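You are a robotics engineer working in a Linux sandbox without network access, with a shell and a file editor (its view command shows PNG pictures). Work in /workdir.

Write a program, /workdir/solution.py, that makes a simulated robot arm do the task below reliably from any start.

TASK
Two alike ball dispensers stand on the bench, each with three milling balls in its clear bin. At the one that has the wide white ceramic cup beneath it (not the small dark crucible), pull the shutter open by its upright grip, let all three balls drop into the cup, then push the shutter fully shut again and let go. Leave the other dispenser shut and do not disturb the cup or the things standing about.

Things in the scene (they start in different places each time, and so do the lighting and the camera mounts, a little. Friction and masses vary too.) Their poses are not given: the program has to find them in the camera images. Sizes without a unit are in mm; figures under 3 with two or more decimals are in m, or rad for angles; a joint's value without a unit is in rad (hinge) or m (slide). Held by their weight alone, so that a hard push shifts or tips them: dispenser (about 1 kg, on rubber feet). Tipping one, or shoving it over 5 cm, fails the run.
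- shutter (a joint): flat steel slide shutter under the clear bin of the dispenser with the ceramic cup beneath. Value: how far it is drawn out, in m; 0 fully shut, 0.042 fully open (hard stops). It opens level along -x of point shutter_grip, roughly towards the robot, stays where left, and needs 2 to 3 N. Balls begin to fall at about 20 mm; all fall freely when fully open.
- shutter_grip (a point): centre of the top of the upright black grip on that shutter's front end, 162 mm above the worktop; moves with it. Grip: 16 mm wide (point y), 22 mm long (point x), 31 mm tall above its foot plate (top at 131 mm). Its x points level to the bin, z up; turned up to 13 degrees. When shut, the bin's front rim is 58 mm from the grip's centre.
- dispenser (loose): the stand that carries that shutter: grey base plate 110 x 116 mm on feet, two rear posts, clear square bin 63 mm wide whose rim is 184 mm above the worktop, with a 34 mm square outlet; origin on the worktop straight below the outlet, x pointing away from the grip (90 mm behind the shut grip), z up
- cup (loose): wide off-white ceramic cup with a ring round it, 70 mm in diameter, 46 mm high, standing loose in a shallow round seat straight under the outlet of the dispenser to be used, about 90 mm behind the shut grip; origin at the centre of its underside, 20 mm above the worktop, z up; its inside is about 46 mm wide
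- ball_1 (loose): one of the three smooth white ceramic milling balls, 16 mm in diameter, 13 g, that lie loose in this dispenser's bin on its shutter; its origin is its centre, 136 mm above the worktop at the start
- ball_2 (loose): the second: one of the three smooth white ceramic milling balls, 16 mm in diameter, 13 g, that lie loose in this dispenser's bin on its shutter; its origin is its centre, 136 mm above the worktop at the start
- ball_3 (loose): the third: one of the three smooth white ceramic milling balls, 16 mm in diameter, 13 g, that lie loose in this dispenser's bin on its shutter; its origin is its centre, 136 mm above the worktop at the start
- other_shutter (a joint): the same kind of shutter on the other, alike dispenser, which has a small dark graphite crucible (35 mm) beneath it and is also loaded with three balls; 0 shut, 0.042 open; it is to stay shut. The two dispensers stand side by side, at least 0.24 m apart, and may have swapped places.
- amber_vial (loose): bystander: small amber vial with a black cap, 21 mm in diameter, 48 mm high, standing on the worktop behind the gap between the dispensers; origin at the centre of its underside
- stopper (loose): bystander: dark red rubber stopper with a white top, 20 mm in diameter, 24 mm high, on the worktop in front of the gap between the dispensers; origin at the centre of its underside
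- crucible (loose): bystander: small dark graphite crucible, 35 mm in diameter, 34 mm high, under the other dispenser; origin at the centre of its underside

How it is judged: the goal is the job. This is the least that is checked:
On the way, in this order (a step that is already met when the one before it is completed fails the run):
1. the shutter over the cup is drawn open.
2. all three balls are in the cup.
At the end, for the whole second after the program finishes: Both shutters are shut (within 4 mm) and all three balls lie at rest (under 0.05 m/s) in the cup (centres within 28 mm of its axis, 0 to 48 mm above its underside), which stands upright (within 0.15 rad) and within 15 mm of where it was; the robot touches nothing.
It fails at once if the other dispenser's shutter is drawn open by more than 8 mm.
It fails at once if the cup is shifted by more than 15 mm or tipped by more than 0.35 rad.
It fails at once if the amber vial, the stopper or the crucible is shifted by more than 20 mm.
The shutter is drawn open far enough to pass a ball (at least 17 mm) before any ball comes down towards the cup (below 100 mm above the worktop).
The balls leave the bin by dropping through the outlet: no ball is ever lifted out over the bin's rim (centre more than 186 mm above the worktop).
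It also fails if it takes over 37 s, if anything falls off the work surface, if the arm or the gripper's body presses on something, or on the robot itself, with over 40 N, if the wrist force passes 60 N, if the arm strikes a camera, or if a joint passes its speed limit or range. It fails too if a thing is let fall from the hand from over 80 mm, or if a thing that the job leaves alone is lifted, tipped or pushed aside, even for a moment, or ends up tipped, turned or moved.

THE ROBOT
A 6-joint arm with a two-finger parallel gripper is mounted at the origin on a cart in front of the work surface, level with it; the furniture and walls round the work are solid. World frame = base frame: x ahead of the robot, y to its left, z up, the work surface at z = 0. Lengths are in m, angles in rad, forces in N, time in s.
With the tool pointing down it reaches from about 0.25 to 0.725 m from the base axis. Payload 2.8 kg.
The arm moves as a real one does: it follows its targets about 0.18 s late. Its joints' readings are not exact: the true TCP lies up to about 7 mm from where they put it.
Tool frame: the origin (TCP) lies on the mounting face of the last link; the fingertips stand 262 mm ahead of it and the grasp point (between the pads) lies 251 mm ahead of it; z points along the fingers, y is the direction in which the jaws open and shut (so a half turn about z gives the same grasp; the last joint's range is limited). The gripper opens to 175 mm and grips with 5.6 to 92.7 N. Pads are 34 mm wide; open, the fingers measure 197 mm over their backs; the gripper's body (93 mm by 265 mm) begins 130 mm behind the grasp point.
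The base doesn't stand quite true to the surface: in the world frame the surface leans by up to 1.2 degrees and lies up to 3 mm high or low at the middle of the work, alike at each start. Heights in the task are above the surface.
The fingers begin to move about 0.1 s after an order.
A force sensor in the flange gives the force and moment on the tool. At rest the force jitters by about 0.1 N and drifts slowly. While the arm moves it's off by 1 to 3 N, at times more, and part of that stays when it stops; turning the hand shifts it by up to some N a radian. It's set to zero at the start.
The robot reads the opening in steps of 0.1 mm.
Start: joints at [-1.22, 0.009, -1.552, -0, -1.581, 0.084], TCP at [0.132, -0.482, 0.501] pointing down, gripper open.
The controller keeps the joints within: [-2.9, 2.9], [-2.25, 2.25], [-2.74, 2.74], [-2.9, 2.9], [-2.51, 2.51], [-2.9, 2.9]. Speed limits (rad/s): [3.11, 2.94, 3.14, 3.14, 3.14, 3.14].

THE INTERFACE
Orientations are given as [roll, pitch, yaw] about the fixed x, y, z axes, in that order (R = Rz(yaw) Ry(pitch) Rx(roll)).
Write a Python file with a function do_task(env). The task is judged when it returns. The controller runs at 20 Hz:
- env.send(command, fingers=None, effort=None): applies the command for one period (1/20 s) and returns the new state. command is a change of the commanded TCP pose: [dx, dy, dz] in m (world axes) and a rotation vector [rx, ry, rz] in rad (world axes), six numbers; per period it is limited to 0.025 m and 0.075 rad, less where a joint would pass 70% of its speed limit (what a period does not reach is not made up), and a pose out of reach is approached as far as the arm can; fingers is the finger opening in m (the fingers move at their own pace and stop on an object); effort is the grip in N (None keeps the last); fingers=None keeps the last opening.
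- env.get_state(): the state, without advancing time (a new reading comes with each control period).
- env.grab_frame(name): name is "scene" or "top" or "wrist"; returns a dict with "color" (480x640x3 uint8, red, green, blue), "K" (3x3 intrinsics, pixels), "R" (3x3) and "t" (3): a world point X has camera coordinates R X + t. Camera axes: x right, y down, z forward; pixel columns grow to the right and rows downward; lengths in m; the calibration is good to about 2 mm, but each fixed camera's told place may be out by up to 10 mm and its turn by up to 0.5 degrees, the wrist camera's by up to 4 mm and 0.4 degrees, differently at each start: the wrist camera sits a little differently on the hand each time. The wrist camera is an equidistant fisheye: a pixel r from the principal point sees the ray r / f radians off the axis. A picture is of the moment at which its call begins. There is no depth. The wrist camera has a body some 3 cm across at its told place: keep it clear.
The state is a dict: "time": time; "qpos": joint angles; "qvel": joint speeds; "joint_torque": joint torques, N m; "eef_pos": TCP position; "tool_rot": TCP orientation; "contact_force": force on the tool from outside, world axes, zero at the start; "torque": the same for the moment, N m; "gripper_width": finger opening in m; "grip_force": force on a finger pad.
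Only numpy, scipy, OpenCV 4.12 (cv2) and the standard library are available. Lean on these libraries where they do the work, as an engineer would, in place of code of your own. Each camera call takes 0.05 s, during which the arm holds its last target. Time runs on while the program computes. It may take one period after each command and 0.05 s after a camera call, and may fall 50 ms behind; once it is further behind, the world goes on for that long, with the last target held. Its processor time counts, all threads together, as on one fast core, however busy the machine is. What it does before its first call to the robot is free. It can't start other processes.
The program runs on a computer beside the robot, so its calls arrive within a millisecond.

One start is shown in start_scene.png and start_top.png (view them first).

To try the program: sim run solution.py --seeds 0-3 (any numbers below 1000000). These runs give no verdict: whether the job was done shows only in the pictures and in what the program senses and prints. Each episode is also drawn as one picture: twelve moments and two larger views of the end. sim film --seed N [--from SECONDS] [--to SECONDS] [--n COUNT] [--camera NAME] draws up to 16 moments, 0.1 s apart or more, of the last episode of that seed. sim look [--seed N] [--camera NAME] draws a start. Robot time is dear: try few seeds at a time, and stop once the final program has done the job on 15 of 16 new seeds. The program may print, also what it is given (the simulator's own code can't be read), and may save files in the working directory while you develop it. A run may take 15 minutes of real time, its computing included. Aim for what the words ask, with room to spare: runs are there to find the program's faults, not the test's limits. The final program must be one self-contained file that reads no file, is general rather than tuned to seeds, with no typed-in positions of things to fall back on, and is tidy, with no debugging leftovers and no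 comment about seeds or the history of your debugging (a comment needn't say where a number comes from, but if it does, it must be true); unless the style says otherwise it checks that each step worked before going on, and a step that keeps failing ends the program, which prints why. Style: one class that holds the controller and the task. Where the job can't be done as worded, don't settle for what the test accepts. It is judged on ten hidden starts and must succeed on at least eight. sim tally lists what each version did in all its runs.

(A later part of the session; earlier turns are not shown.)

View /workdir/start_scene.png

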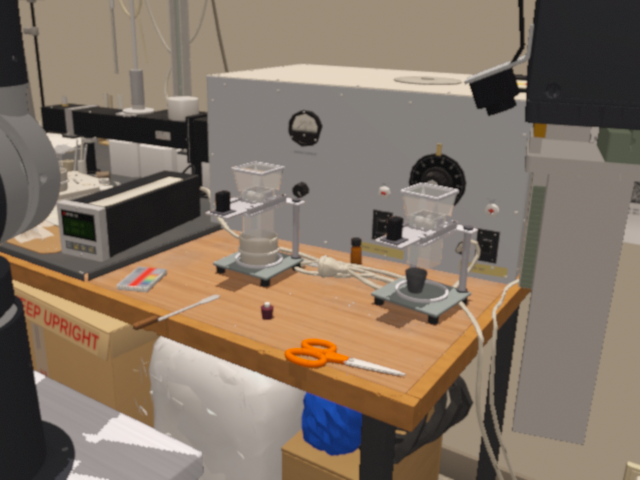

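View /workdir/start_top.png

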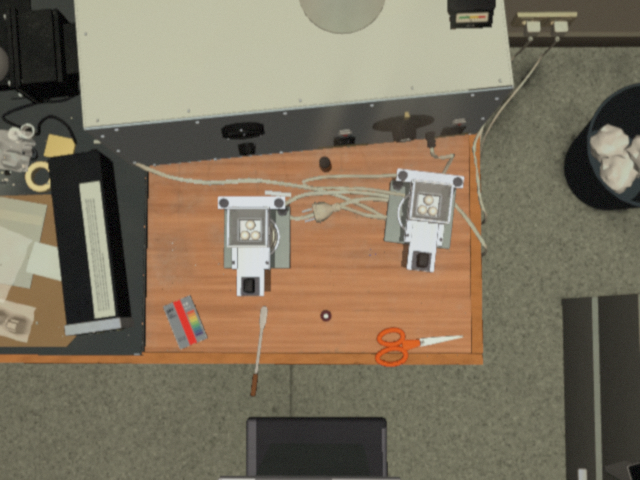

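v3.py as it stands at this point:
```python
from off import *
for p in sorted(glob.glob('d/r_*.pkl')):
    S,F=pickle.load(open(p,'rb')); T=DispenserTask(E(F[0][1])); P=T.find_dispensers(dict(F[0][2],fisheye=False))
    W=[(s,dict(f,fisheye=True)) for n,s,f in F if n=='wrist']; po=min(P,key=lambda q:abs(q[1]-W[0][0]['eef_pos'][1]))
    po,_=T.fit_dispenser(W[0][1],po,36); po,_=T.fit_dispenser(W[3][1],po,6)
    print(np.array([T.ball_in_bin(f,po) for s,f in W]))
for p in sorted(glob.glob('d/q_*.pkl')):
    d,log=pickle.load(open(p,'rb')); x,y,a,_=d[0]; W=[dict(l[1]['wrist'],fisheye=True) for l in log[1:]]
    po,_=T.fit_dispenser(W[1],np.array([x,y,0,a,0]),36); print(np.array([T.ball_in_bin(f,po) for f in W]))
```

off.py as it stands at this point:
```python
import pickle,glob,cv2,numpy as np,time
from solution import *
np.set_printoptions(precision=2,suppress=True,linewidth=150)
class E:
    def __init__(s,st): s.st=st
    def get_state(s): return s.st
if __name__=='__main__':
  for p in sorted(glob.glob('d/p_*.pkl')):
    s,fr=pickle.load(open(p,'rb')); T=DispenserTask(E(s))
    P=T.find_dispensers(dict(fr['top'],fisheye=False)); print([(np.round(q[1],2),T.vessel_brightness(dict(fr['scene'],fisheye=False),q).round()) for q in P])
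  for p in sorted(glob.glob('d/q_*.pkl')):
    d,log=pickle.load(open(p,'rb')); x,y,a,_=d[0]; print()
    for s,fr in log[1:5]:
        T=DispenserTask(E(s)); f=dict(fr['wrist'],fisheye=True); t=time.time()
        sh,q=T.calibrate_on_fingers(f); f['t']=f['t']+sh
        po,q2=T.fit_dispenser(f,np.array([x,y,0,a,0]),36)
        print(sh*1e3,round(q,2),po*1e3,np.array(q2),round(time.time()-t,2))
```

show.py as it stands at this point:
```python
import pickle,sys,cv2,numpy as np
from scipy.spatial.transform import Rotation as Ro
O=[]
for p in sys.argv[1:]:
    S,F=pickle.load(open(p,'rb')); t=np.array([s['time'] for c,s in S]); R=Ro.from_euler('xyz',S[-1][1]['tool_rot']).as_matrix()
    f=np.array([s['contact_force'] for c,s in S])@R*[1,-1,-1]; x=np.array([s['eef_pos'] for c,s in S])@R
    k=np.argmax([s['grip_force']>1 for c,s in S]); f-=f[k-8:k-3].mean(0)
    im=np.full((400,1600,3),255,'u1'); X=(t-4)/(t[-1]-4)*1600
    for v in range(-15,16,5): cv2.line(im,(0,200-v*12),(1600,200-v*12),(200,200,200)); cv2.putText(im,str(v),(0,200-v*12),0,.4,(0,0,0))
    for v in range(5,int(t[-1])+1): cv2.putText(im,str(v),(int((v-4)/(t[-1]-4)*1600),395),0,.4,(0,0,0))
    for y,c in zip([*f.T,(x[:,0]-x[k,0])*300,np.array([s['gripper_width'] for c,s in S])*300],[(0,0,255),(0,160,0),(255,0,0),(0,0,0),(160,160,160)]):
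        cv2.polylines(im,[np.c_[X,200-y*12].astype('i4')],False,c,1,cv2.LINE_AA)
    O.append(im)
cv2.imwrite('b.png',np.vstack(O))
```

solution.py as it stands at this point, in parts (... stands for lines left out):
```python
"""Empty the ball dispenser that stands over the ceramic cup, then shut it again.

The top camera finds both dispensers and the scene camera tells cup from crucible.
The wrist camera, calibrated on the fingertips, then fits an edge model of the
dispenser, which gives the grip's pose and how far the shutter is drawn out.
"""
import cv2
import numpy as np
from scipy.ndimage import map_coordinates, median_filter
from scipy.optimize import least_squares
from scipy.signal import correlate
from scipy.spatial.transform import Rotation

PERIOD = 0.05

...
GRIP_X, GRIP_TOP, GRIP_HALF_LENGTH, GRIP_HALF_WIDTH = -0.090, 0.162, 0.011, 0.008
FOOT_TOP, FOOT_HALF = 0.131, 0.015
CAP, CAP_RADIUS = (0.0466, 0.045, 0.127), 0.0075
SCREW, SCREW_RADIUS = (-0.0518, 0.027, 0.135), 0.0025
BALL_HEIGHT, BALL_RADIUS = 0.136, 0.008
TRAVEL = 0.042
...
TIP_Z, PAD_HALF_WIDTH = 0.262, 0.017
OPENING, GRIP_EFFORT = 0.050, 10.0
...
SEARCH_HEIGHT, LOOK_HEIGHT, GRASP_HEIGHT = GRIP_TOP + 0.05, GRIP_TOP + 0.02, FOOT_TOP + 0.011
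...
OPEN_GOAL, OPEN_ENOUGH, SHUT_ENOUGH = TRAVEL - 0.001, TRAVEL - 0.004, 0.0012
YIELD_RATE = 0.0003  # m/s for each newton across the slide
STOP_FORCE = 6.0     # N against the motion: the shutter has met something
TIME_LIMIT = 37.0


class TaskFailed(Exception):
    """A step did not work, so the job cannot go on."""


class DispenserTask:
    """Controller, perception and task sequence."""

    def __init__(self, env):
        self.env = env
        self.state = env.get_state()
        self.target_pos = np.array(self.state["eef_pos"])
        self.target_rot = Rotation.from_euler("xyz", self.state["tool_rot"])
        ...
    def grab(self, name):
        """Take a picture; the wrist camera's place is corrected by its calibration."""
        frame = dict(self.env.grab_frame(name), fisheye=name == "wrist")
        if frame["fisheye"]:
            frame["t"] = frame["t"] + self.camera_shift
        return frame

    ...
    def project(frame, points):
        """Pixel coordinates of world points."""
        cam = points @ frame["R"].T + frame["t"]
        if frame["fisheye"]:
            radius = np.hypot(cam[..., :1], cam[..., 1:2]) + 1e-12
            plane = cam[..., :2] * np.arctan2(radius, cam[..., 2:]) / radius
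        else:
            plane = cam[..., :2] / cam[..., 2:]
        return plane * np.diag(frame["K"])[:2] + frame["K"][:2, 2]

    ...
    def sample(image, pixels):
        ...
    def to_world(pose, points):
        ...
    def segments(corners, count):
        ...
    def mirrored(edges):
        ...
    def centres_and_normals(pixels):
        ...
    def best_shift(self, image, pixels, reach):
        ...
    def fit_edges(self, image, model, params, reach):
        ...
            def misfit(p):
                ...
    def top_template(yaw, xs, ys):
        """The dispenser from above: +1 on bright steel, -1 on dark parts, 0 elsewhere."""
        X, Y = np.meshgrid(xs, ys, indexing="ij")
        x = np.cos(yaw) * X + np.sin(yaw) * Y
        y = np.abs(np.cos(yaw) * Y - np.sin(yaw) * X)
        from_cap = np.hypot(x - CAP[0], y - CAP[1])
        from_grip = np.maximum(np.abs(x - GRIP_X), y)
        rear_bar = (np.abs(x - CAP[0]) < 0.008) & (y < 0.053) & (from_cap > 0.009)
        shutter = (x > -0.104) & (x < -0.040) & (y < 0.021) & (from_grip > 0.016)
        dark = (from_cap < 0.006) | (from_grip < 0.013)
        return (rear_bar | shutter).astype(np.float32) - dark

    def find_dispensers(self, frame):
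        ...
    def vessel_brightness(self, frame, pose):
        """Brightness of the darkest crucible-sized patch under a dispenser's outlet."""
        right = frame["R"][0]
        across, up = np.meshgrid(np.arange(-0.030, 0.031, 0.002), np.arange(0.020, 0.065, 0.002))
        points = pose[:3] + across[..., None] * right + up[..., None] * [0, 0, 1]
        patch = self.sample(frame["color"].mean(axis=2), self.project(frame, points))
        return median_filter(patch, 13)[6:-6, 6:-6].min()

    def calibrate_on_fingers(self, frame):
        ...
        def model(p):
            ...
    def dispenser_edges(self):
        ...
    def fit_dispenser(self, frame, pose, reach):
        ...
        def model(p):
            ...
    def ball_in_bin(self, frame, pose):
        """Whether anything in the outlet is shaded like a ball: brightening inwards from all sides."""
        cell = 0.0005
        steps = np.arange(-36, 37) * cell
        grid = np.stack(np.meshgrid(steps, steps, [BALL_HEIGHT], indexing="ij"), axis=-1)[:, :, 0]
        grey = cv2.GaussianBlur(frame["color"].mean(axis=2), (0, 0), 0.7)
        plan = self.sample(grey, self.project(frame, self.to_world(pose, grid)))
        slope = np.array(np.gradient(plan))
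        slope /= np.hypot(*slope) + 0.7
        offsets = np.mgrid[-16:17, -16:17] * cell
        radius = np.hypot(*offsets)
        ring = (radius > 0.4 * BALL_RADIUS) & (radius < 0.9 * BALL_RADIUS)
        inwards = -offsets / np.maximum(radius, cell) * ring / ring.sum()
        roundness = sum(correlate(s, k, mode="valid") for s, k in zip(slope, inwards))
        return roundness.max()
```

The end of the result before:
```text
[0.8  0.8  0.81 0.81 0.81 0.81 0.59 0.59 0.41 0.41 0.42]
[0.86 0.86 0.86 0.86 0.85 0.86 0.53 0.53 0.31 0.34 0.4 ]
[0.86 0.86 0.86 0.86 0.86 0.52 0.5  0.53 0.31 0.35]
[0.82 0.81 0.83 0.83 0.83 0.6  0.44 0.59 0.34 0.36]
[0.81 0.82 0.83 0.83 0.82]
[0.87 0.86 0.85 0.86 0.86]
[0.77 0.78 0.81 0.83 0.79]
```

```bash
cd /workdir; python3 - <<'E'
s=open('solution.py').read()
s=s.replace("radius > 0.4 * BALL_RADIUS) & (radius < 0.9","radius > 0.3 * BALL_RADIUS) & (radius < 0.65")
open('solution.py','w').write(s)
E
python3 v3.py; sed -i 's/np.hypot(\*slope) + 0.7/np.hypot(*slope) + 0.3/' solution.py; python3 v3.py
```

```text
[0.64 0.63 0.65 0.65 0.66 0.66 0.59 0.61 0.45 0.43 0.42]
[0.78 0.78 0.77 0.77 0.76 0.77 0.51 0.51 0.3  0.32 0.26]
[0.77 0.78 0.77 0.77 0.76 0.5  0.54 0.48 0.31 0.33]
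[0.72 0.71 0.72 0.72 0.71 0.59 0.43 0.56 0.25 0.26]
[0.84 0.83 0.82 0.78 0.81]
[0.77 0.76 0.78 0.77 0.77]
[0.63 0.68 0.72 0.74 0.68]
[0.79 0.79 0.8  0.8  0.81 0.81 0.64 0.67 0.5  0.48 0.48]
[0.89 0.89 0.88 0.88 0.88 0.88 0.56 0.56 0.3  0.35 0.32]
[0.89 0.89 0.88 0.88 0.88 0.55 0.58 0.52 0.31 0.34]
[0.85 0.84 0.85 0.85 0.84 0.64 0.46 0.62 0.36 0.38]
[0.88 0.87 0.87 0.83 0.86]
[0.89 0.88 0.89 0.89 0.88]
[0.79 0.83 0.85 0.87 0.83]
```

```bash
cd /workdir; cat > v4.py <<'E'
from off import *
from numpy.lib.stride_tricks import sliding_window_view as sw
D=[]
def plan(T,frame,pose):
    steps = np.arange(-36, 37) * .0005
    grid = np.stack(np.meshgrid(steps, steps, [BALL_HEIGHT], indexing="ij"), axis=-1)[:, :, 0]
    return T.sample(cv2.GaussianBlur(frame["color"].mean(axis=2), (0, 0), 0.7), T.project(frame, T.to_world(pose, grid)))
for p in sorted(glob.glob('d/r_*.pkl')):
    S,F=pickle.load(open(p,'rb')); T=DispenserTask(E(F[0][1])); P=T.find_dispensers(dict(F[0][2],fisheye=False))
    W=[(s,dict(f,fisheye=True)) for n,s,f in F if n=='wrist']; po=min(P,key=lambda q:abs(q[1]-W[0][0]['eef_pos'][1]))
    po,_=T.fit_dispenser(W[0][1],po,36); po,_=T.fit_dispenser(W[3][1],po,6)
    for i,(s,f) in enumerate(W): D.append((plan(T,f,po),i<len(W)-5))
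for p in sorted(glob.glob('d/q_*.pkl')):
    d,log=pickle.load(open(p,'rb')); x,y,a,_=d[0]; W=[dict(l[1]['wrist'],fisheye=True) for l in log[1:]]
    po,_=T.fit_dispenser(W[1],np.array([x,y,0,a,0]),36); D+=[(plan(T,f,po),True) for f in W]
off=np.mgrid[-16:17,-16:17]; r=np.hypot(*off)
for lo,hi in((.3,.65),(.4,.9),(.3,.8),(.5,.85)):
  ring=(r>lo*16)&(r<hi*16); u=-off[:,ring]/r[ring]
  for eps in(.2,.5):
    for c in (.8,.9,.95):
      sc=[]
      for im,_ in D:
        g=np.array(np.gradient(im)); m=np.hypot(*g); g=g/(m+1e-9)*(m>eps)
        w=sw(g,(33,33),axis=(1,2))[...,ring]; sc.append(((w[0]*u[0]+w[1]*u[1])>c).mean(-1).max())
      sc=np.array(sc); L=np.array([d[1] for d in D]); print(lo,hi,eps,c,sc[L].min().round(2),sc[~L].max().round(2))
E
python3 v4.py
```

```text
0.3 0.65 0.2 0.8 0.89 0.69
0.3 0.65 0.2 0.9 0.87 0.53
0.3 0.65 0.2 0.95 0.87 0.44
0.3 0.65 0.5 0.8 0.85 0.65
0.3 0.65 0.5 0.9 0.77 0.5
0.3 0.65 0.5 0.95 0.65 0.43
0.4 0.9 0.2 0.8 0.97 0.73
0.4 0.9 0.2 0.9 0.95 0.58
0.4 0.9 0.2 0.95 0.91 0.46
0.4 0.9 0.5 0.8 0.93 0.68
0.4 0.9 0.5 0.9 0.89 0.53
0.4 0.9 0.5 0.95 0.86 0.43
0.3 0.8 0.2 0.8 0.92 0.68
0.3 0.8 0.2 0.9 0.91 0.53
0.3 0.8 0.2 0.95 0.89 0.42
0.3 0.8 0.5 0.8 0.88 0.61
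0.3 0.8 0.5 0.9 0.82 0.48
0.3 0.8 0.5 0.95 0.76 0.4
0.5 0.85 0.2 0.8 1.0 0.74
0.5 0.85 0.2 0.9 0.99 0.6
0.5 0.85 0.2 0.95 0.97 0.48
0.5 0.85 0.5 0.8 0.99 0.73
0.5 0.85 0.5 0.9 0.97 0.56
0.5 0.85 0.5 0.95 0.95 0.46
```

```bash
cd /workdir; cat > solution.py <<'E'
"""Empty the ball dispenser that stands over the ceramic cup, then shut it again.

The top camera finds both dispensers and the scene camera tells cup from crucible.
The wrist camera, calibrated on the fingertips, then fits an edge model of the
dispenser, which gives the grip's place and how far the shutter is drawn out.
The hand slides the shutter slowly and yields to forces across the slide.

A dispenser's pose is the array (x, y, z, yaw, shutter value).
"""
import cv2
import numpy as np
from numpy.lib.stride_tricks import sliding_window_view
from scipy.ndimage import map_coordinates, median_filter
from scipy.optimize import least_squares
from scipy.spatial.transform import Rotation

PERIOD = 0.05
ATTEMPTS = 3

# The dispenser in its own frame: origin on the worktop below the outlet, x away from the grip.
GRIP_X, GRIP_TOP, GRIP_HALF_LENGTH, GRIP_HALF_WIDTH = -0.090, 0.162, 0.011, 0.008
FOOT_TOP, FOOT_HALF = 0.131, 0.015
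CAP, CAP_RADIUS = (0.0466, 0.045, 0.127), 0.0075        # dark caps on the rear posts
SCREW, SCREW_RADIUS = (-0.0518, 0.027, 0.135), 0.0025   # screw heads on the shutter's rails
BALL_HEIGHT, BALL_RADIUS = 0.136, 0.008
TRAVEL = 0.042

# The hand.
TIP_Z, PAD_HALF_WIDTH = 0.262, 0.017
OPENING, NARROW_OPENING, GRIP_EFFORT = 0.050, 0.030, 10.0

# Fingertip heights above the worktop.
SEARCH_HEIGHT, LOOK_HEIGHT, GRASP_HEIGHT = GRIP_TOP + 0.05, GRIP_TOP + 0.02, FOOT_TOP + 0.011

# Sliding the shutter.
OPEN, OPEN_TOLERANCE = TRAVEL - 0.001, 0.003
SHUT, SHUT_TOLERANCE = -0.0005, 0.002   # aimed a little past the stop, to seat the shutter
SLIDE_SPEED = 0.010                     # m/s, on average
YIELD_RATE = 0.0003                     # m/s for each newton across the slide
STEADYING_FORCE = 1.5                   # N, up in a pull and down in a push, against tipping
STOP_FORCE = 5.5                        # N against the slide: the shutter has met something
BUMP_FORCE = 8.0                        # N on the way down to the grip


class TaskFailed(Exception):
    """A step did not work, so the job cannot go on."""


class DispenserTask:
    """Controller, perception and task sequence."""

    def __init__(self, env):
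        self.env = env
        self.state = env.get_state()
        self.target_pos = np.array(self.state["eef_pos"])
        self.target_rot = Rotation.from_euler("xyz", self.state["tool_rot"])
        self.camera_shift = np.zeros(3)
        self.force_zero = np.zeros(3)
        self.pose = None

    # ------------------------------------------------------------------ task

    def run(self):
        try:
            self.choose_dispenser()
            self.locate_grip()
            self.move_shutter(OPEN, OPEN_TOLERANCE)
            self.let_balls_drop()
            self.move_shutter(SHUT, SHUT_TOLERANCE)
            self.withdraw()
            self.check_result()
        except TaskFailed as failure:
            print(f"Stopped: {failure}.")
            self.withdraw()

    def choose_dispenser(self):
        """Pick the dispenser with the light vessel beneath it."""
        for _ in range(ATTEMPTS):
            top, scene = self.grab("top"), self.grab("scene")
            poses = self.find_dispensers(top)
            brightness = [self.vessel_brightness(scene, pose) for pose in poses]
            if len(poses) == 2 and max(brightness) > 1.25 * min(brightness):
                self.pose = poses[np.argmax(brightness)]
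                print(f"Cup found (brightness {max(brightness):.0f}, crucible {min(brightness):.0f}).")
                return
        raise TaskFailed("the fixed cameras do not show one dispenser over a cup and one over a crucible")

    def locate_grip(self):
        """Bring the hand above the grip, refining the pose from high up and then from close by."""
        self.move_to(*self.hand_pose(SEARCH_HEIGHT), 3.0, fingers=OPENING)
        self.observe(reach=40, calibrate=True)
        self.move_to(*self.hand_pose(LOOK_HEIGHT), 0.7)
        self.observe(calibrate=True)
        print("Dispenser at ({:.4f}, {:.4f}, {:.4f}), yaw {:.3f}.".format(*self.pose))

    def move_shutter(self, goal, tolerance):
        """Take the grip, slide it to `goal`, let go, and check where the shutter stayed."""
        for _ in range(ATTEMPTS):
            distance = self.pose[4] - goal
            if self.take_grip(np.sign(distance)):
                self.slide(distance)
            else:
                print("The fingers missed the grip.")
                self.withdraw()
            self.wait(0.4, fingers=OPENING)
            self.observe()
            print(f"Shutter at {1000 * self.pose[4]:.1f} mm.")
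            if abs(self.pose[4] - goal) < tolerance:
                return
        raise TaskFailed(f"the shutter would not slide to {1000 * max(goal, 0):.0f} mm")

    def let_balls_drop(self):
        """Wait for the bin to empty, working the shutter once if a ball hangs."""
        if self.bin_empties():
            return
        print("A ball is still in the bin: working the shutter.")
        self.move_shutter(OPEN - 0.008, OPEN_TOLERANCE)
        self.move_shutter(OPEN, OPEN_TOLERANCE)
        if not self.bin_empties():
            raise TaskFailed("a ball stays in the bin although the shutter is open")

    def bin_empties(self):
        for _ in range(ATTEMPTS):
            if not self.ball_in_bin(self.grab("wrist"), self.pose):
                return True
            self.wait(0.3)
        return False

    def check_result(self):
        self.observe()
        if abs(self.pose[4] - SHUT) > SHUT_TOLERANCE:
            raise TaskFailed(f"the shutter is {1000 * self.pose[4]:.1f} mm open after letting go")
        if not self.bin_empties():
            raise TaskFailed("a ball is left in the bin")
        print("Done: bin empty, shutter at {4:.4f}, dispenser at ({0:.4f}, {1:.4f}, {2:.4f}), "
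              "yaw {3:.3f}.".format(*self.pose))

    def observe(self, reach=6, calibrate=False):
        """Update the pose from the wrist camera, shifting the view if the fit is poor."""
        for _ in range(ATTEMPTS):
            frame = self.grab("wrist")
            if not calibrate or self.calibrate_on_fingers(frame):
                pose = self.fit_dispenser(frame, self.pose, reach)
                if pose is not None:
                    self.pose = pose
                    return
            print("Poor fit in the wrist picture: looking again.")
            self.move_to(self.target_pos + self.target_rot.apply([-0.005, 0, -0.012]), self.target_rot, 0.4)
        raise TaskFailed("the wrist camera cannot make out the fingers or the dispenser")

    # ---------------------------------------------------------------- motion

    def step(self, move=(0, 0, 0), turn=(0, 0, 0), **fingers):
        self.state = self.env.send(np.concatenate([move, turn]), **fingers)
        self.target_pos = self.target_pos + move
        self.target_rot = Rotation.from_rotvec(turn) * self.target_rot

    def wait(self, seconds, **fingers):
        """Hold still; returns the mean force read meanwhile."""
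        readings = []
        for _ in range(round(seconds / PERIOD)):
            self.step(**fingers)
            readings.append(self.state["contact_force"])
        return np.mean(readings, axis=0)

    def force(self):
        return self.state["contact_force"] - self.force_zero

    @staticmethod
    def shares(seconds):
        """The share of a smooth move that falls to each period, with time for the arm to catch up."""
        u = np.linspace(0, 1, round(seconds / PERIOD) + 1)
        return np.concatenate([np.diff(u * u * (3 - 2 * u)), np.zeros(9)])

    def move_to(self, pos, rot, seconds, guarded=False, **fingers):
        """Move in a straight line; a guarded move ends at a bump and returns False."""
        move, turn = pos - self.target_pos, (rot * self.target_rot.inv()).as_rotvec()
        for share in self.shares(seconds):
            self.step(share * move, share * turn, **fingers)
            if guarded and np.linalg.norm(self.force()) > BUMP_FORCE:
                return False
        return True

    def hand_pose(self, tip_height, ahead=0.0):
        """TCP pose with the fingers pointing down astride the grip.

        The pads sit 3 mm back, which leaves the foot plate's far edge in the camera's view.
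        """
        pos = self.to_world(self.pose, [GRIP_X - self.pose[4] - 0.003 + ahead, 0, tip_height + TIP_Z])
        return pos, Rotation.from_euler("xyz", [np.pi, 0, self.pose[3]])

    def take_grip(self, direction):
        """Close on the grip; returns whether it is held.

        The hand arrives moving the way it will slide, because joints that reverse
        stick at first and would make it lean on the shutter.
        """
        self.force_zero = self.wait(0.1, fingers=NARROW_OPENING)
        for ahead, seconds in ((-0.004 * direction, 0.8), (0.0, 0.4)):
            if not self.move_to(*self.hand_pose(GRASP_HEIGHT, ahead), seconds, guarded=True):
                return False
        self.force_zero = self.wait(0.25)
        self.wait(0.5, fingers=0.0, effort=GRIP_EFFORT)
        return (abs(self.state["gripper_width"] - 2 * GRIP_HALF_WIDTH) < 0.002
                and self.state["grip_force"] > GRIP_EFFORT / 2)

    def slide(self, distance):
        """Carry the grip towards the bin (away if negative), until there or resisted."""
        axes = Rotation.from_euler("z", self.pose[3]).as_matrix()
        direction = np.sign(distance)
        wanted = np.array([0, 0, STEADYING_FORCE * direction])
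        for share in self.shares(max(1.0, abs(distance) / SLIDE_SPEED)):
            force = self.force() @ axes
            if -direction * force[0] > STOP_FORCE:
                lead = (self.target_pos - self.state["eef_pos"]) @ axes[:, 0]
                self.step(-lead * axes[:, 0])
                return
            move = np.clip(force - wanted, -6, 6) * YIELD_RATE * PERIOD
            move[0] = share * distance
            self.step(axes @ move)

    def withdraw(self):
        """Let go if need be, and rise straight up clear of the grip."""
        if self.state["gripper_width"] < OPENING - 0.005:
            self.wait(0.4, fingers=OPENING)
        if self.pose is not None:
            rise = max(0.0, self.hand_pose(LOOK_HEIGHT)[0][2] - self.target_pos[2])
            self.move_to(self.target_pos + [0, 0, rise], self.target_rot, 0.8)

    # --------------------------------------------------------- fixed cameras

    @staticmethod
    def top_template(yaw, xs, ys):
        """The dispenser from above: +1 on bright steel, -1 on dark parts, 0 elsewhere."""
        X, Y = np.meshgrid(xs, ys, indexing="ij")
        x = np.cos(yaw) * X + np.sin(yaw) * Y
        y = np.abs(np.cos(yaw) * Y - np.sin(yaw) * X)
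        from_cap = np.hypot(x - CAP[0], y - CAP[1])
        from_grip = np.maximum(np.abs(x - GRIP_X), y)
        rear_bar = (np.abs(x - CAP[0]) < 0.008) & (y < 0.053) & (from_cap > 0.009)
        shutter = (x > -0.104) & (x < -0.040) & (y < 0.021) & (from_grip > 0.016)
        dark = (from_cap < 0.006) | (from_grip < 0.013)
        return (rear_bar | shutter).astype(np.float32) - dark

    def find_dispensers(self, frame):
        """Rough poses of up to two dispensers, searched for over the arm's working area."""
        cell = 0.002
        xs, ys = np.arange(0.25, 0.85, cell), np.arange(-0.45, 0.45, cell)
        whiteness = frame["color"].min(axis=2).astype(np.float32)
        plan = self.sample(whiteness, self.project(frame, self.level_grid(xs, ys, FOOT_TOP)))
        template_xs, template_ys = np.arange(-0.116, 0.071, cell), np.arange(-0.080, 0.081, cell)
        yaws = np.radians(np.arange(-18, 19, 2))
        templates = [self.top_template(yaw, template_xs, template_ys) for yaw in yaws]
        scores = [cv2.matchTemplate(plan, t, cv2.TM_CCOEFF_NORMED, mask=np.abs(t)) for t in templates]
        scores = np.nan_to_num(np.array(scores), posinf=0, neginf=0)
        poses = []
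        while len(poses) < 2 and scores.max() > 0.75:
            k, i, j = np.unravel_index(scores.argmax(), scores.shape)
            poses.append(np.array([xs[i] - template_xs[0], ys[j] - template_ys[0], 0.0, yaws[k], 0.0]))
            scores[:, :, np.abs(ys[:scores.shape[2]] - ys[j]) < 0.15] = 0
        return poses

    def vessel_brightness(self, frame, pose):
        """Brightness of the darkest crucible-sized patch under a dispenser's outlet."""
        across, up = np.meshgrid(np.arange(-0.030, 0.031, 0.002), np.arange(0.020, 0.065, 0.002))
        points = pose[:3] + across[..., None] * frame["R"][0] + up[..., None] * [0, 0, 1]
        patch = self.sample(self.grey(frame), self.project(frame, points))
        return median_filter(patch, 13)[6:-6, 6:-6].min()

    # ---------------------------------------------------------- wrist camera

    def calibrate_on_fingers(self, frame):
        """Shift the camera's told place so that the pads appear where they are; False if unseen."""
        y = self.state["gripper_width"] / 2
        inner = self.segments([(PAD_HALF_WIDTH - 0.003, y, TIP_Z), (-PAD_HALF_WIDTH, y, TIP_Z),
                               (-PAD_HALF_WIDTH, y, TIP_Z - 0.035)], 12)
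        tip = self.segments([(PAD_HALF_WIDTH, y + 0.009, TIP_Z), (PAD_HALF_WIDTH, y + 0.003, TIP_Z)], 4)
        tool = Rotation.from_euler("xyz", self.state["tool_rot"]).as_matrix()
        colour = cv2.GaussianBlur(frame["color"].astype(np.float32), (0, 0), 0.7)
        redness = (colour[..., 0] - colour[..., 1]) / 100  # green pads against brown wood

        def model(params):
            right, down, spread = params
            edges = self.mirrored(np.concatenate([inner + [0, spread, 0], tip]))
            shifted = dict(frame, t=frame["t"] + [right, down, 0])
            return self.project(shifted, edges @ tool.T + self.state["eef_pos"])

        (right, down, spread), on_edge = self.fit_edges(redness, model, np.zeros(3), reach=10)
        if on_edge.mean() < 0.5 or abs(spread) > 0.0015:
            return False
        self.camera_shift += [right, down, 0]
        frame["t"] = frame["t"] + [right, down, 0]
        return True

    def dispenser_edges(self):
        """Edges seen from above: those of the stand and those of the shut shutter."""
        angles = np.linspace(0, 2 * np.pi, 25)
        ring = np.stack([np.cos(angles), np.sin(angles), 0 * angles], axis=1)
        stand = np.concatenate([self.segments(CAP + CAP_RADIUS * ring, 1),
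                                self.segments(SCREW + SCREW_RADIUS * ring[::2], 1)])
        foot, length, width, top = FOOT_HALF, GRIP_HALF_LENGTH, GRIP_HALF_WIDTH, GRIP_TOP - 0.002
        shutter = np.concatenate([
            self.segments([(foot, 0, FOOT_TOP), (foot, foot - 0.001, FOOT_TOP)], 8),
            self.segments([(foot - 0.001, foot, FOOT_TOP), (0.002 - foot, foot, FOOT_TOP)], 10),
            self.segments([(length, 0, FOOT_TOP), (length, width - 0.003, FOOT_TOP)], 4),
            self.segments([(length - 0.003, width, top), (0.003 - length, width, top)], 8),
            self.segments([(-length, width - 0.003, top), (-length, 0, top)], 4)])
        return self.mirrored(stand), self.mirrored(shutter) + [GRIP_X, 0, 0]

    def fit_dispenser(self, frame, guess, reach):
        """The pose that fits a wrist picture, within `reach` pixels of a guess; None if it fits poorly."""
        stand, shutter = self.dispenser_edges()
        image = np.log(self.grey(frame) + 10)

        def model(pose):
            return self.project(frame, self.to_world(pose, np.concatenate([stand, shutter - [pose[4], 0, 0]])))

        pose, _ = self.fit_edges(image, model, guess, reach)
        candidates = [np.append(pose[:4], value) for value in np.arange(-0.002, TRAVEL + 0.002, 0.0005)]
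        pose = max(candidates, key=lambda candidate: self.edge_score(image, model(candidate)))
        pose, on_edge = self.fit_edges(image, model, pose, reach=1.5)
        if min(on_edge[:len(stand)].mean(), on_edge[len(stand):].mean()) < 0.4:
            return None
        return pose

    def ball_in_bin(self, frame, pose):
        """Whether something in the outlet is shaded like a ball, brightening inwards from all sides."""
        cell = 0.0005
        steps = np.arange(-36, 37) * cell
        grid = self.to_world(pose, self.level_grid(steps, steps, BALL_HEIGHT))
        slope = np.array(np.gradient(self.sample(self.grey(frame), self.project(frame, grid))))
        slope /= np.maximum(np.hypot(*slope), 0.2)
        offsets = np.mgrid[-16:17, -16:17] * cell
        radius = np.hypot(*offsets)
        ring = (radius > 0.5 * BALL_RADIUS) & (radius < 0.85 * BALL_RADIUS)
        around = sliding_window_view(slope, ring.shape, axis=(1, 2))[..., ring]
        inwards = np.einsum("dijk,dk->ijk", around, -offsets[:, ring] / radius[ring])
        return (inwards > 0.95).mean(axis=2).max() > 0.72

    # ---------------------------------------------------------- edge fitting
    # An edge is a short directed segment whose dark side is on its left in the picture.

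    @staticmethod
    def segments(corners, count):
        """Cut a polyline into edges, `count` to each side."""
        u = np.linspace(0, 1, count + 1)[:, None]
        lines = [np.add(a, u * np.subtract(b, a)) for a, b in zip(corners, corners[1:])]
        return np.concatenate([np.stack([line[:-1], line[1:]], axis=1) for line in lines])

    @staticmethod
    def mirrored(edges):
        """Edges together with their mirror images in y."""
        return np.concatenate([edges, edges[:, ::-1] * [1, -1, 1]])

    @staticmethod
    def centres_and_normals(edges):
        """Midpoints of image edges, and unit normals from dark to light."""
        along = edges[..., 1, :] - edges[..., 0, :]
        along /= np.linalg.norm(along, axis=-1, keepdims=True)
        return edges.mean(axis=-2), along[..., ::-1] * [-1, 1]

    def contrast(self, image, points, offsets):
        return self.sample(image, points + offsets) - self.sample(image, points - offsets)

    def edge_score(self, image, edges):
        """How well image edges lie on dark-to-light steps, to within about two pixels."""
        centres, normals = self.centres_and_normals(edges)
        return np.tanh(self.contrast(image, centres, 2 * normals) / 0.3).sum(axis=-1)

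    def fit_edges(self, image, model, params, reach):
        """Fit `model` (params -> image edges), first sliding it by up to `reach` pixels.

        Returns the parameters and, for each edge, whether the image has it there.
        """
        steps = np.arange(-reach, reach + 0.1, 1.5)
        shifts = np.stack(np.meshgrid(steps, steps), axis=-1).reshape(-1, 1, 1, 2)
        shift = shifts[self.edge_score(image, model(params) + shifts).argmax()]
        for search, loss in ((4.0, "linear"), (2.5, "cauchy"), (1.5, "cauchy"), (1.5, "cauchy")):
            centres, normals = self.centres_and_normals(model(params) + shift)
            offsets = np.arange(-search, search + 0.01, 0.1)
            contrast = self.contrast(image, centres + offsets[:, None, None] * normals, 0.7 * normals)
            found = centres + offsets[contrast.argmax(axis=0), None] * normals
            seen = contrast.max(axis=0) > 0.06

            def misfit(trial):
                return ((model(trial).mean(axis=1) - found) * normals).sum(axis=1) * seen

            params = least_squares(misfit, params, x_scale=1e-3, loss=loss, f_scale=0.4, max_nfev=15).x
            shift = 0.0
        return params, seen & (np.abs(misfit(params)) < 0.8)

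    # -------------------------------------------------- pictures and geometry

    def grab(self, name):
        """Take a picture; the wrist camera's place is corrected by its calibration."""
        frame = dict(self.env.grab_frame(name), fisheye=name == "wrist")
        if frame["fisheye"]:
            frame["t"] = frame["t"] + self.camera_shift
        return frame

    @staticmethod
    def grey(frame):
        return cv2.GaussianBlur(frame["color"].mean(axis=2), (0, 0), 0.7)

    @staticmethod
    def sample(image, pixels):
        return map_coordinates(image, [pixels[..., 1], pixels[..., 0]], order=1, mode="nearest")

    @staticmethod
    def project(frame, points):
        """Pixel coordinates of world points."""
        cam = points @ frame["R"].T + frame["t"]
        if frame["fisheye"]:
            radius = np.hypot(cam[..., :1], cam[..., 1:2]) + 1e-12
            plane = cam[..., :2] * np.arctan2(radius, cam[..., 2:]) / radius
        else:
            plane = cam[..., :2] / cam[..., 2:]
        return plane * np.diag(frame["K"])[:2] + frame["K"][:2, 2]

    @staticmethod
    def level_grid(xs, ys, z):
        return np.stack(np.meshgrid(xs, ys, [z], indexing="ij"), axis=-1)[:, :, 0]

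    @staticmethod
    def to_world(pose, points):
        """World coordinates of points given in a dispenser's frame."""
        return np.asarray(points) @ Rotation.from_euler("z", pose[3]).as_matrix().T + pose[:3]


def do_task(env):
    DispenserTask(env).run()
E
cat > v3.py <<'E'
from off import *
import sys
class D(DispenserTask):
    def fit_edges(s,*a,**k):
        p,ok=super().fit_edges(*a,**k); s.ok=ok; return p,ok
for p in sys.argv[1:]:
    S,F=pickle.load(open(p,'rb')); T=D(E(F[0][1])); P=T.find_dispensers(dict(F[0][2],fisheye=False))
    W=[(s,dict(f,fisheye=True)) for n,s,f in F if n=='wrist']; po=min(P,key=lambda q:abs(q[1]-W[0][0]['eef_pos'][1])); print(p)
    for i,(s,f) in enumerate(W):
        t=time.time(); q=T.fit_dispenser(f,po,40 if i==0 else 6); po=po if q is None else q
        print('  ',q is not None,po*1e3,T.ok[:72].mean().round(2),T.ok[72:].mean().round(2),T.ball_in_bin(f,po),round(s['gripper_width'],3),round(time.time()-t,2))
E
python3 v3.py d/r_*
```

```text
d/r_1799215047598.pkl
   True [ 577.2  -178.03    1.71  193.84   -0.27] 0.89 0.96 True 0.05 0.16
   True [ 577.28 -178.03    1.61  193.75   -0.19] 0.89 1.0 True 0.05 0.06
   True [ 577.27 -178.01    1.81  193.96   -0.2 ] 0.88 0.96 True 0.05 0.06
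   True [ 577.26 -178.      1.76  194.23   -0.2 ] 0.88 0.94 True 0.05 0.06
   True [ 577.25 -178.11    2.3   193.29   -0.16] 0.68 0.82 True 0.03 0.06
   True [ 577.18 -177.98    2.49  190.61   -0.26] 0.68 0.54 True 0.016 0.06
   True [ 577.16 -178.34    2.94  190.71   39.12] 0.61 0.53 False 0.016 0.08
   True [ 577.14 -178.35    3.2   189.22   39.41] 0.64 0.53 False 0.016 0.07
   True [ 577.25 -177.94    2.6   190.36   -0.3 ] 0.69 0.56 False 0.016 0.07
   True [ 577.24 -177.92    1.95  193.31   -0.29] 0.88 0.93 False 0.05 0.08
   True [ 577.13 -177.44    2.4   193.78   -0.87] 0.82 0.53 False 0.05 0.09
d/r_1799215047680.pkl
   True [ 596.27  104.68    0.8  -216.03    0.51] 0.89 0.87 True 0.05 0.19
   True [ 596.22  104.73    1.14 -215.93    0.34] 0.94 0.84 True 0.05 0.06
   True [ 596.02  104.43    1.54 -216.39    0.2 ] 0.89 0.88 True 0.05 0.06
   True [ 596.01  104.43    1.53 -216.5     0.09] 0.88 0.84 True 0.05 0.06
   True [ 595.87  104.18    2.22 -215.66    0.23] 0.79 0.84 True 0.03 0.06
   True [ 595.82  104.53    2.55 -221.69    0.08] 0.78 0.56 True 0.016 0.07
   True [ 595.4   104.66    2.88 -218.52   38.99] 0.54 0.54 False 0.016 0.08
   True [ 595.37  104.59    3.01 -219.01   39.02] 0.58 0.54 False 0.016 0.08
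   True [ 596.08  104.85    2.78 -221.55   -0.  ] 0.81 0.54 False 0.016 0.08
   True [ 596.34  104.92    1.61 -221.27    0.13] 0.82 0.85 False 0.05 0.06
   True [ 595.77  105.37    1.48 -219.88   -0.1 ] 0.78 0.88 False 0.05 0.06
d/r_1799215198958.pkl
   True [ 596.25  104.68    0.82 -216.11    0.49] 0.89 0.87 True 0.05 0.14
   True [ 596.2   104.73    1.15 -215.91    0.32] 0.97 0.85 True 0.05 0.07
   True [ 596.02  104.44    1.5  -216.9     0.24] 0.83 0.87 True 0.05 0.07
   True [ 595.98  104.45    1.53 -216.29    0.23] 0.83 0.9 True 0.05 0.07
   True [ 595.86  104.4     2.47 -219.93    0.18] 0.79 0.57 True 0.016 0.07
   True [ 595.8   104.3     2.76 -220.01   40.97] 0.58 0.56 False 0.016 0.09
   True [ 595.91  104.6     2.11 -219.67   41.13] 0.97 0.66 False 0.05 0.06
   True [ 595.83  104.35    2.7  -220.35   40.87] 0.58 0.56 False 0.016 0.07
   True [ 595.88  104.3     2.58 -219.33    0.02] 0.83 0.56 False 0.016 0.08
   True [ 596.06  104.54    1.91 -219.66   -0.17] 0.93 0.81 False 0.05 0.06
d/r_1799215201142.pkl
   True [ 564.14 -155.55   -1.97  102.59   -0.3 ] 0.9 0.99 True 0.05 0.14
   True [ 564.24 -155.54   -2.43  102.34   -0.06] 0.92 1.0 True 0.05 0.06
   True [ 564.   -155.56   -1.78  102.41   -0.06] 0.88 1.0 True 0.05 0.06
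   True [ 564.02 -155.51   -1.99  102.54    0.02] 0.88 1.0 True 0.05 0.06
   True [ 563.9  -155.51   -1.4   102.2    -0.47] 0.81 0.75 True 0.016 0.07
   True [ 564.08 -155.81   -0.82  102.11   40.69] 0.64 0.75 False 0.016 0.07
   True [ 563.95 -155.43   -2.29  102.65   40.91] 0.92 0.5 False 0.05 0.07
   True [ 563.97 -155.67   -0.88  100.76   40.81] 0.61 0.76 False 0.016 0.07
   True [ 564.11 -155.3    -1.48   98.67    0.24] 0.79 0.65 False 0.016 0.08
   True [ 564.09 -155.35   -1.86   99.3     0.18] 0.9 0.99 False 0.05 0.06
```

```bash
cd /workdir; cat solution.py wrap.txt > dev.py; sim run dev.py --seeds 10-13 | tee out.txt; F=$(grep -o 'd/r_.*pkl' out.txt); python3 show.py $F; python3 v3.py $F
```

View /workdir/b.png

```text
seed 10: ran (24.12 s, 0.62 s of it while the program computed)
  peaks (forces smoothed over 0.04 s; joint_speed as a share of its limit): {'wrist_N': 3.61, 'joint_speed': 0.18}
  printed:
    Cup found (brightness 141, crucible 80).
    Dispenser at (0.6055, -0.1511, -0.0013), yaw -0.121.
    Shutter at 40.8 mm.
    Shutter at -0.0 mm.
    Done: bin empty, shutter at 0.0002, dispenser at (0.6055, -0.1510, -0.0019), yaw -0.121.
    d/r_1799215465351.pkl
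seed 11: ran (24.15 s, 0.7 s of it while the program computed)
  peaks (forces smoothed over 0.04 s; joint_speed as a share of its limit): {'wrist_N': 4.71, 'joint_speed': 0.16}
  printed:
    Cup found (brightness 138, crucible 60).
    Dispenser at (0.6006, -0.1995, -0.0010), yaw -0.026.
    Shutter at 41.0 mm.
    Shutter at -0.5 mm.
    Done: bin empty, shutter at 0.0000, dispenser at (0.6007, -0.1996, -0.0014), yaw -0.023.
    d/r_1799215465601.pkl
seed 12: ran (23.97 s, 0.77 s of it while the program computed)
  peaks (forces smoothed over 0.04 s; joint_speed as a share of its limit): {'wrist_N': 6.65, 'joint_speed': 0.17}
  printed:
    Cup found (brightness 119, crucible 50).
    Dispenser at (0.5814, -0.1899, 0.0040), yaw -0.149.
    Shutter at 41.0 mm.
    Shutter at 0.1 mm.
    Done: bin empty, shutter at -0.0003, dispenser at (0.5811, -0.1896, 0.0042), yaw -0.149.
    d/r_1799215466112.pkl
seed 13: ran (23.59 s, 0.64 s of it while the program computed)
  peaks (forces smoothed over 0.04 s; joint_speed as a share of its limit): {'wrist_N': 10.7, 'joint_speed': 0.18}
  printed:
    Cup found (brightness 128, crucible 55).
    Dispenser at (0.5653, -0.1542, 0.0033), yaw -0.112.
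    Shutter at 40.6 mm.
    Shutter at -0.5 mm.
    Done: bin empty, shutter at 0.0000, dispenser at (0.5650, -0.1541, 0.0034), yaw -0.110.
    d/r_1799215466730.pkl
seed 10 drawn, picture: /workdir/pics/film_17_10.png
seed 11 drawn, picture: /workdir/pics/film_17_11.png
seed 12 drawn, picture: /workdir/pics/film_17_12.png
seed 13 drawn, picture: /workdir/pics/film_17_13.png
4 run
d/r_1799215465351.pkl
   True [ 605.29 -148.58   -1.68 -120.91    0.09] 0.94 0.91 True 0.05 0.13
   True [ 605.06 -148.65   -1.11 -120.59   -0.28] 0.97 0.87 True 0.05 0.06
   True [ 604.73 -148.98    0.07 -122.09   40.79] 0.61 0.76 False 0.05 0.07
   True [ 604.71 -148.97    0.11 -121.96   40.77] 0.6 0.79 False 0.05 0.07
   True [ 604.82 -148.77   -0.42 -121.09   -0.03] 0.86 0.82 False 0.05 0.07
   True [ 605.11 -148.54   -1.72 -120.79    0.18] 0.92 0.93 False 0.05 0.06
   True [ 605.11 -148.53   -1.63 -121.15    0.14] 0.94 0.88 False 0.05 0.06
d/r_1799215465601.pkl
   True [ 598.92 -201.78    0.15  -25.76   -0.12] 0.82 0.87 True 0.05 0.14
   True [ 598.85 -201.33   -0.66  -25.9    -0.23] 0.89 0.87 True 0.05 0.06
   True [ 598.84 -201.62    0.04  -25.57   40.96] 0.64 0.88 False 0.05 0.08
   True [ 598.83 -201.62    0.28  -25.45   40.89] 0.6 0.85 False 0.05 0.09
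   True [ 598.66 -201.11    0.36  -23.91   -0.55] 0.82 0.87 False 0.05 0.07
   True [ 598.92 -201.46   -1.01  -23.21    0.01] 0.89 0.85 False 0.05 0.06
   True [ 598.89 -201.46   -0.89  -23.32   -0.05] 0.92 0.85 False 0.05 0.06
d/r_1799215466112.pkl
   True [ 582.78 -189.74    3.5  -147.78    0.01] 0.83 0.79 True 0.05 0.13
   True [ 582.66 -189.73    3.7  -149.08   -0.14] 0.83 0.78 True 0.05 0.07
   True [ 582.57 -190.11    1.91 -150.46   41.2 ] 0.46 0.85 False 0.05 0.08
   True [ 582.54 -190.08    2.08 -150.21   41.11] 0.49 0.85 False 0.05 0.07
   True [ 582.39 -189.68    3.04 -148.97    0.18] 0.65 0.84 False 0.05 0.08
   True [ 582.39 -189.5     3.81 -148.73   -0.26] 0.86 0.79 False 0.05 0.07
   True [ 582.33 -189.49    3.73 -148.78   -0.33] 0.83 0.79 False 0.05 0.07
d/r_1799215466730.pkl
   True [ 565.72 -156.92    2.88 -111.61   -0.12] 1.0 1.0 True 0.05 0.13
   True [ 565.54 -156.86    3.12 -112.36    0.03] 0.94 1.0 True 0.05 0.06
   True [ 565.11 -156.92    4.16 -111.92   40.56] 0.64 1.0 False 0.05 0.07
   True [ 565.07 -156.89    4.09 -111.81   40.55] 0.65 1.0 False 0.05 0.08
   True [ 564.82 -156.64    3.97 -110.17   -0.46] 0.86 0.87 False 0.05 0.06
   True [ 565.22 -156.77    3.21 -110.27    0.06] 0.97 1.0 False 0.05 0.05
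   True [ 565.22 -156.77    3.21 -110.41    0.05] 0.97 1.0 False 0.05 0.05
```

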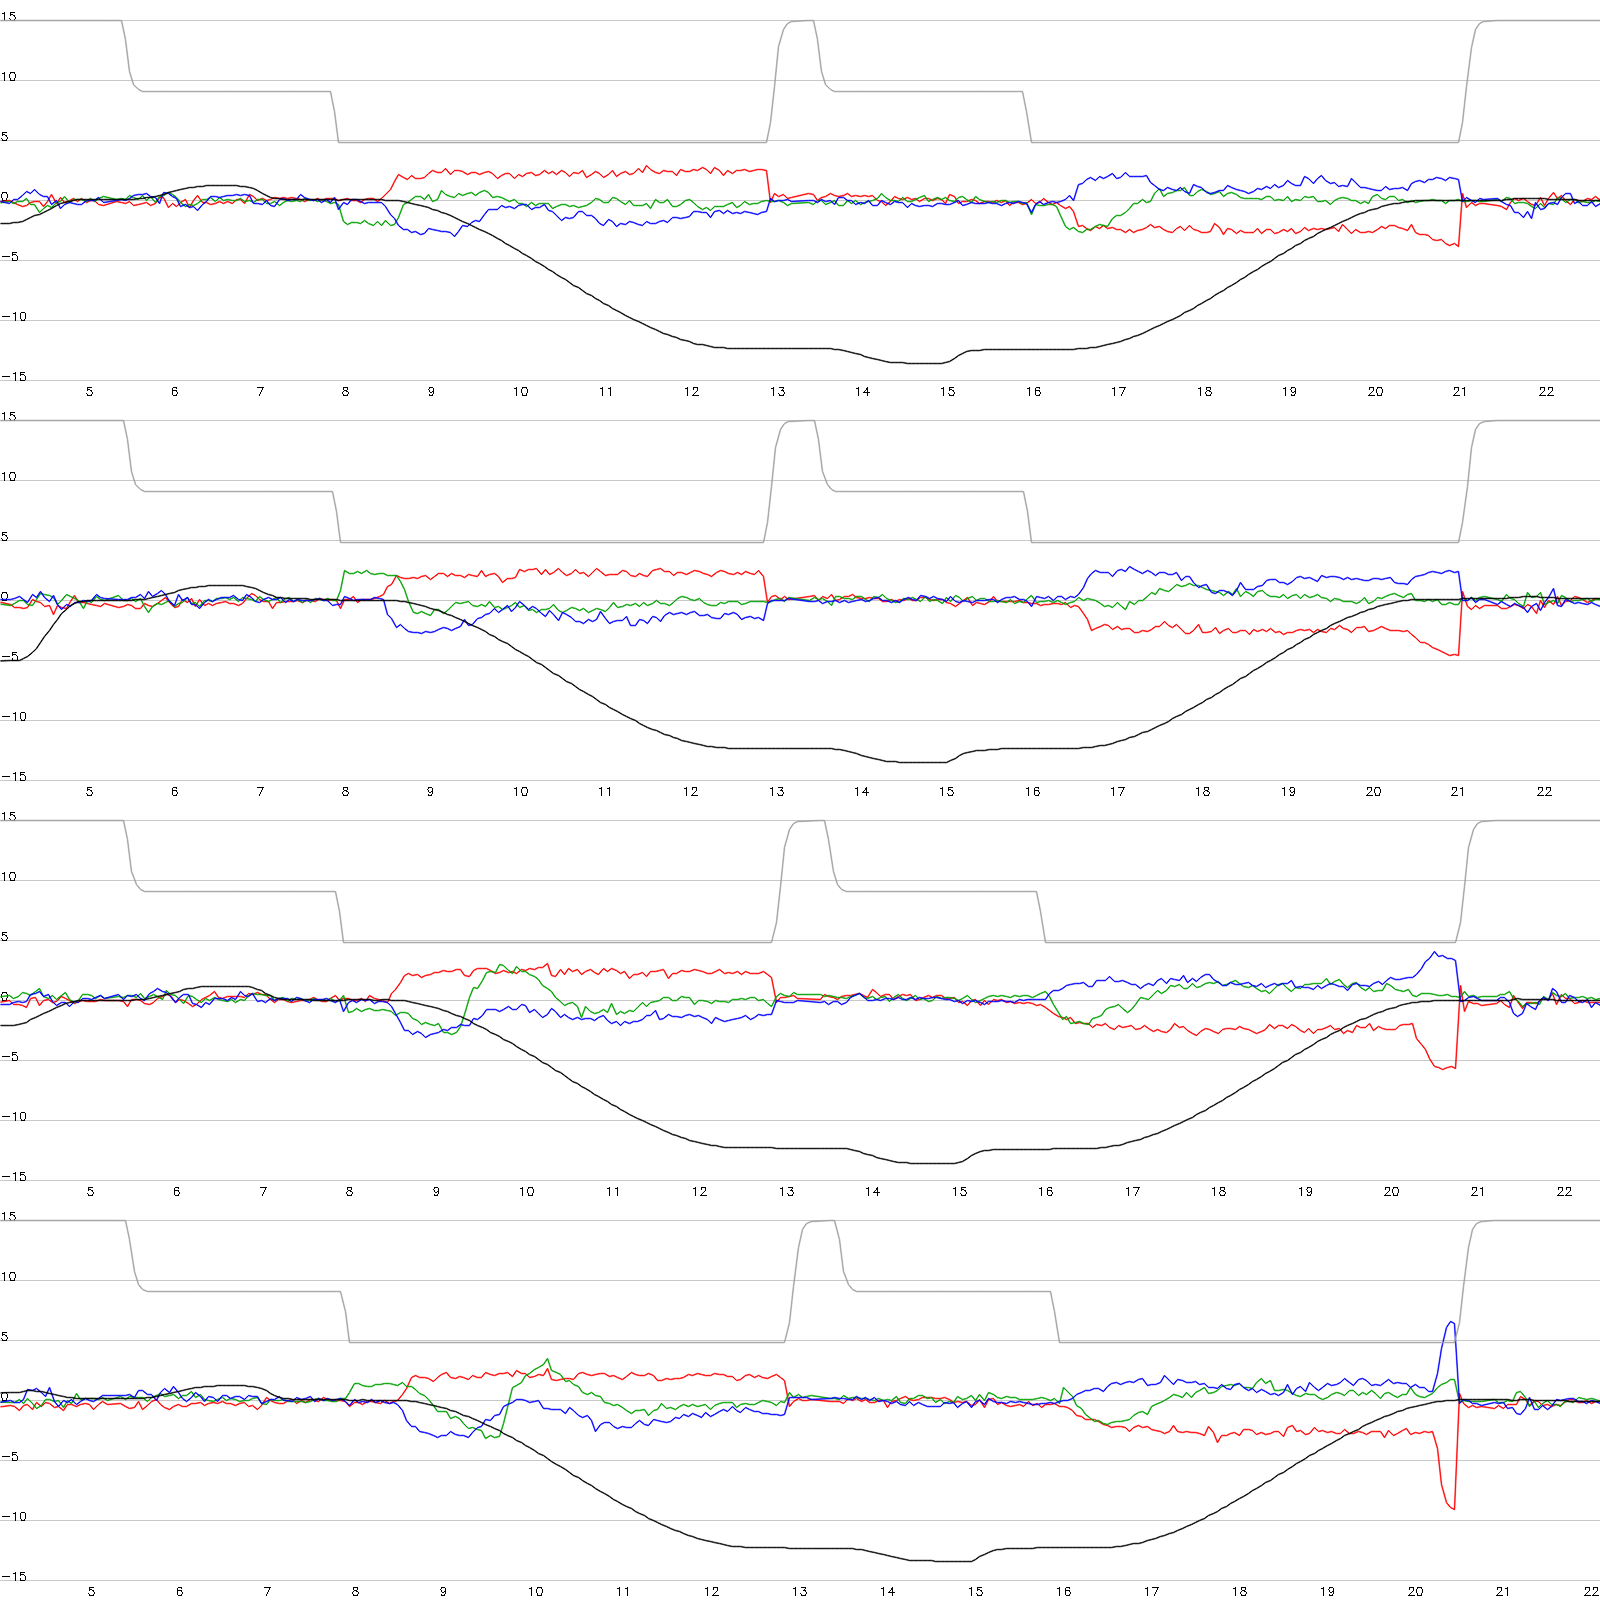

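```bash
cd /workdir; python3 - <<'E'
s=open('solution.py').read()
s=s.replace("SHUT, SHUT_TOLERANCE = -0.0005, 0.002 ","SHUT, SHUT_TOLERANCE = -0.0002, 0.002 ")
s=s.replace("[-0.005, 0, -0.012]","[0.006, 0, -0.012]")
s=s.replace("""        if min(on_edge[:len(stand)].mean(), on_edge[len(stand):].mean()) < 0.4:
""","""        if on_edge[:len(stand)].mean() < 0.35 or on_edge[len(stand):].mean() < 0.45:
""")
s=s.replace('''        print("Done: bin empty, shutter at {4:.4f}, dispenser at ({0:.4f}, {1:.4f}, {2:.4f}), "
              "yaw {3:.3f}.".format(*self.pose))
''','''        print(f"Done, the bin is empty: {self.describe()}.")

    def describe(self):
        x, y, z, yaw, shutter = self.pose
        return f"dispenser at ({x:.4f}, {y:.4f}, {z:.4f}), yaw {yaw:.3f}, shutter at {1000 * shutter:.1f} mm"
''')
s=s.replace('''print("Dispenser at ({:.4f}, {:.4f}, {:.4f}), yaw {:.3f}.".format(*self.pose))''','''print(f"Grip located: {self.describe()}.")''')
open('solution.py','w').write(s)
E
sim run solution.py --seeds 100-107 | tee o1.txt
```

```text
seed 100: ran (23.78 s, 0.38 s of it while the program computed)
  peaks (forces smoothed over 0.04 s; joint_speed as a share of its limit): {'wrist_N': 3.4, 'joint_speed': 0.3}
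  printed:
    Cup found (brightness 118, crucible 48).
    Grip located: dispenser at (0.6009, 0.1392, 0.0022), yaw 0.149, shutter at -0.3 mm.
    Shutter at 40.5 mm.
    Shutter at 0.2 mm.
    Done, the bin is empty: dispenser at (0.6008, 0.1391, 0.0022), yaw 0.151, shutter at 0.1 mm.
seed 101: ran (23.44 s, 0.39 s of it while the program computed)
  peaks (forces smoothed over 0.04 s; joint_speed as a share of its limit): {'wrist_N': 6.82, 'joint_speed': 0.17}
  printed:
    Cup found (brightness 127, crucible 55).
    Grip located: dispenser at (0.5778, -0.1548, 0.0018), yaw 0.039, shutter at -0.3 mm.
    Shutter at 41.2 mm.
    Shutter at 0.0 mm.
    Done, the bin is empty: dispenser at (0.5778, -0.1547, 0.0013), yaw 0.038, shutter at -0.1 mm.
seed 102: ran (23.84 s, 0.39 s of it while the program computed)
  peaks (forces smoothed over 0.04 s; joint_speed as a share of its limit): {'wrist_N': 3.5, 'joint_speed': 0.17}
  printed:
    Cup found (brightness 141, crucible 63).
    Grip located: dispenser at (0.5763, -0.1741, -0.0015), yaw 0.067, shutter at -0.5 mm.
    Shutter at 40.8 mm.
    Shutter at 0.3 mm.
    Done, the bin is empty: dispenser at (0.5763, -0.1741, -0.0016), yaw 0.068, shutter at -0.0 mm.
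seed 103: ran (23.81 s, 0.36 s of it while the program computed)
  peaks (forces smoothed over 0.04 s; joint_speed as a share of its limit): {'wrist_N': 4.01, 'joint_speed': 0.16}
  printed:
    Cup found (brightness 117, crucible 50).
    Grip located: dispenser at (0.6113, -0.1970, 0.0010), yaw 0.150, shutter at -0.4 mm.
    Shutter at 41.0 mm.
    Shutter at 0.3 mm.
    Done, the bin is empty: dispenser at (0.6114, -0.1969, 0.0003), yaw 0.151, shutter at 0.3 mm.
seed 104: ran (23.79 s, 0.34 s of it while the program computed)
  peaks (forces smoothed over 0.04 s; joint_speed as a share of its limit): {'wrist_N': 3.6, 'joint_speed': 0.16}
  printed:
    Cup found (brightness 134, crucible 60).
    Grip located: dispenser at (0.5870, -0.1890, 0.0025), yaw 0.001, shutter at -0.3 mm.
    Shutter at 41.0 mm.
    Shutter at -0.3 mm.
    Done, the bin is empty: dispenser at (0.5870, -0.1890, 0.0021), yaw 0.001, shutter at -0.1 mm.
seed 105: ran (24.13 s, 0.38 s of it while the program computed)
  peaks (forces smoothed over 0.04 s; joint_speed as a share of its limit): {'wrist_N': 4.19, 'joint_speed': 0.33}
  printed:
    Cup found (brightness 133, crucible 65).
    Grip located: dispenser at (0.5980, 0.1415, 0.0028), yaw 0.003, shutter at -2.7 mm.
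    Shutter at 41.7 mm.
    Shutter at 0.1 mm.
    Done, the bin is empty: dispenser at (0.5969, 0.1418, 0.0027), yaw 0.002, shutter at -0.4 mm.
seed 106: ran (23.82 s, 0.38 s of it while the program computed)
  peaks (forces smoothed over 0.04 s; joint_speed as a share of its limit): {'wrist_N': 3.23, 'joint_speed': 0.16}
  printed:
    Cup found (brightness 124, crucible 52).
    Grip located: dispenser at (0.6185, -0.1946, 0.0034), yaw -0.025, shutter at -0.3 mm.
    Shutter at 40.6 mm.
    Shutter at 0.1 mm.
    Done, the bin is empty: dispenser at (0.6186, -0.1946, 0.0031), yaw -0.026, shutter at 0.5 mm.
seed 107: ran (23.79 s, 0.39 s of it while the program computed)
  peaks (forces smoothed over 0.04 s; joint_speed as a share of its limit): {'wrist_N': 3.71, 'joint_speed': 0.16}
  printed:
    Cup found (brightness 152, crucible 62).
    Grip located: dispenser at (0.6161, -0.1719, 0.0004), yaw 0.189, shutter at -0.1 mm.
    Shutter at 40.8 mm.
    Shutter at 0.4 mm.
    Done, the bin is empty: dispenser at (0.6160, -0.1719, 0.0004), yaw 0.187, shutter at 0.1 mm.
seed 100 drawn, picture: /workdir/pics/film_25_100.png
seed 101 drawn, picture: /workdir/pics/film_25_101.png
seed 102 drawn, picture: /workdir/pics/film_25_102.png
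seed 103 drawn, picture: /workdir/pics/film_25_103.png
seed 104 drawn, picture: /workdir/pics/film_25_104.png
seed 105 drawn, picture: /workdir/pics/film_25_105.png
seed 106 drawn, picture: /workdir/pics/film_25_106.png
seed 107 drawn, picture: /workdir/pics/film_25_107.png
8 run
```

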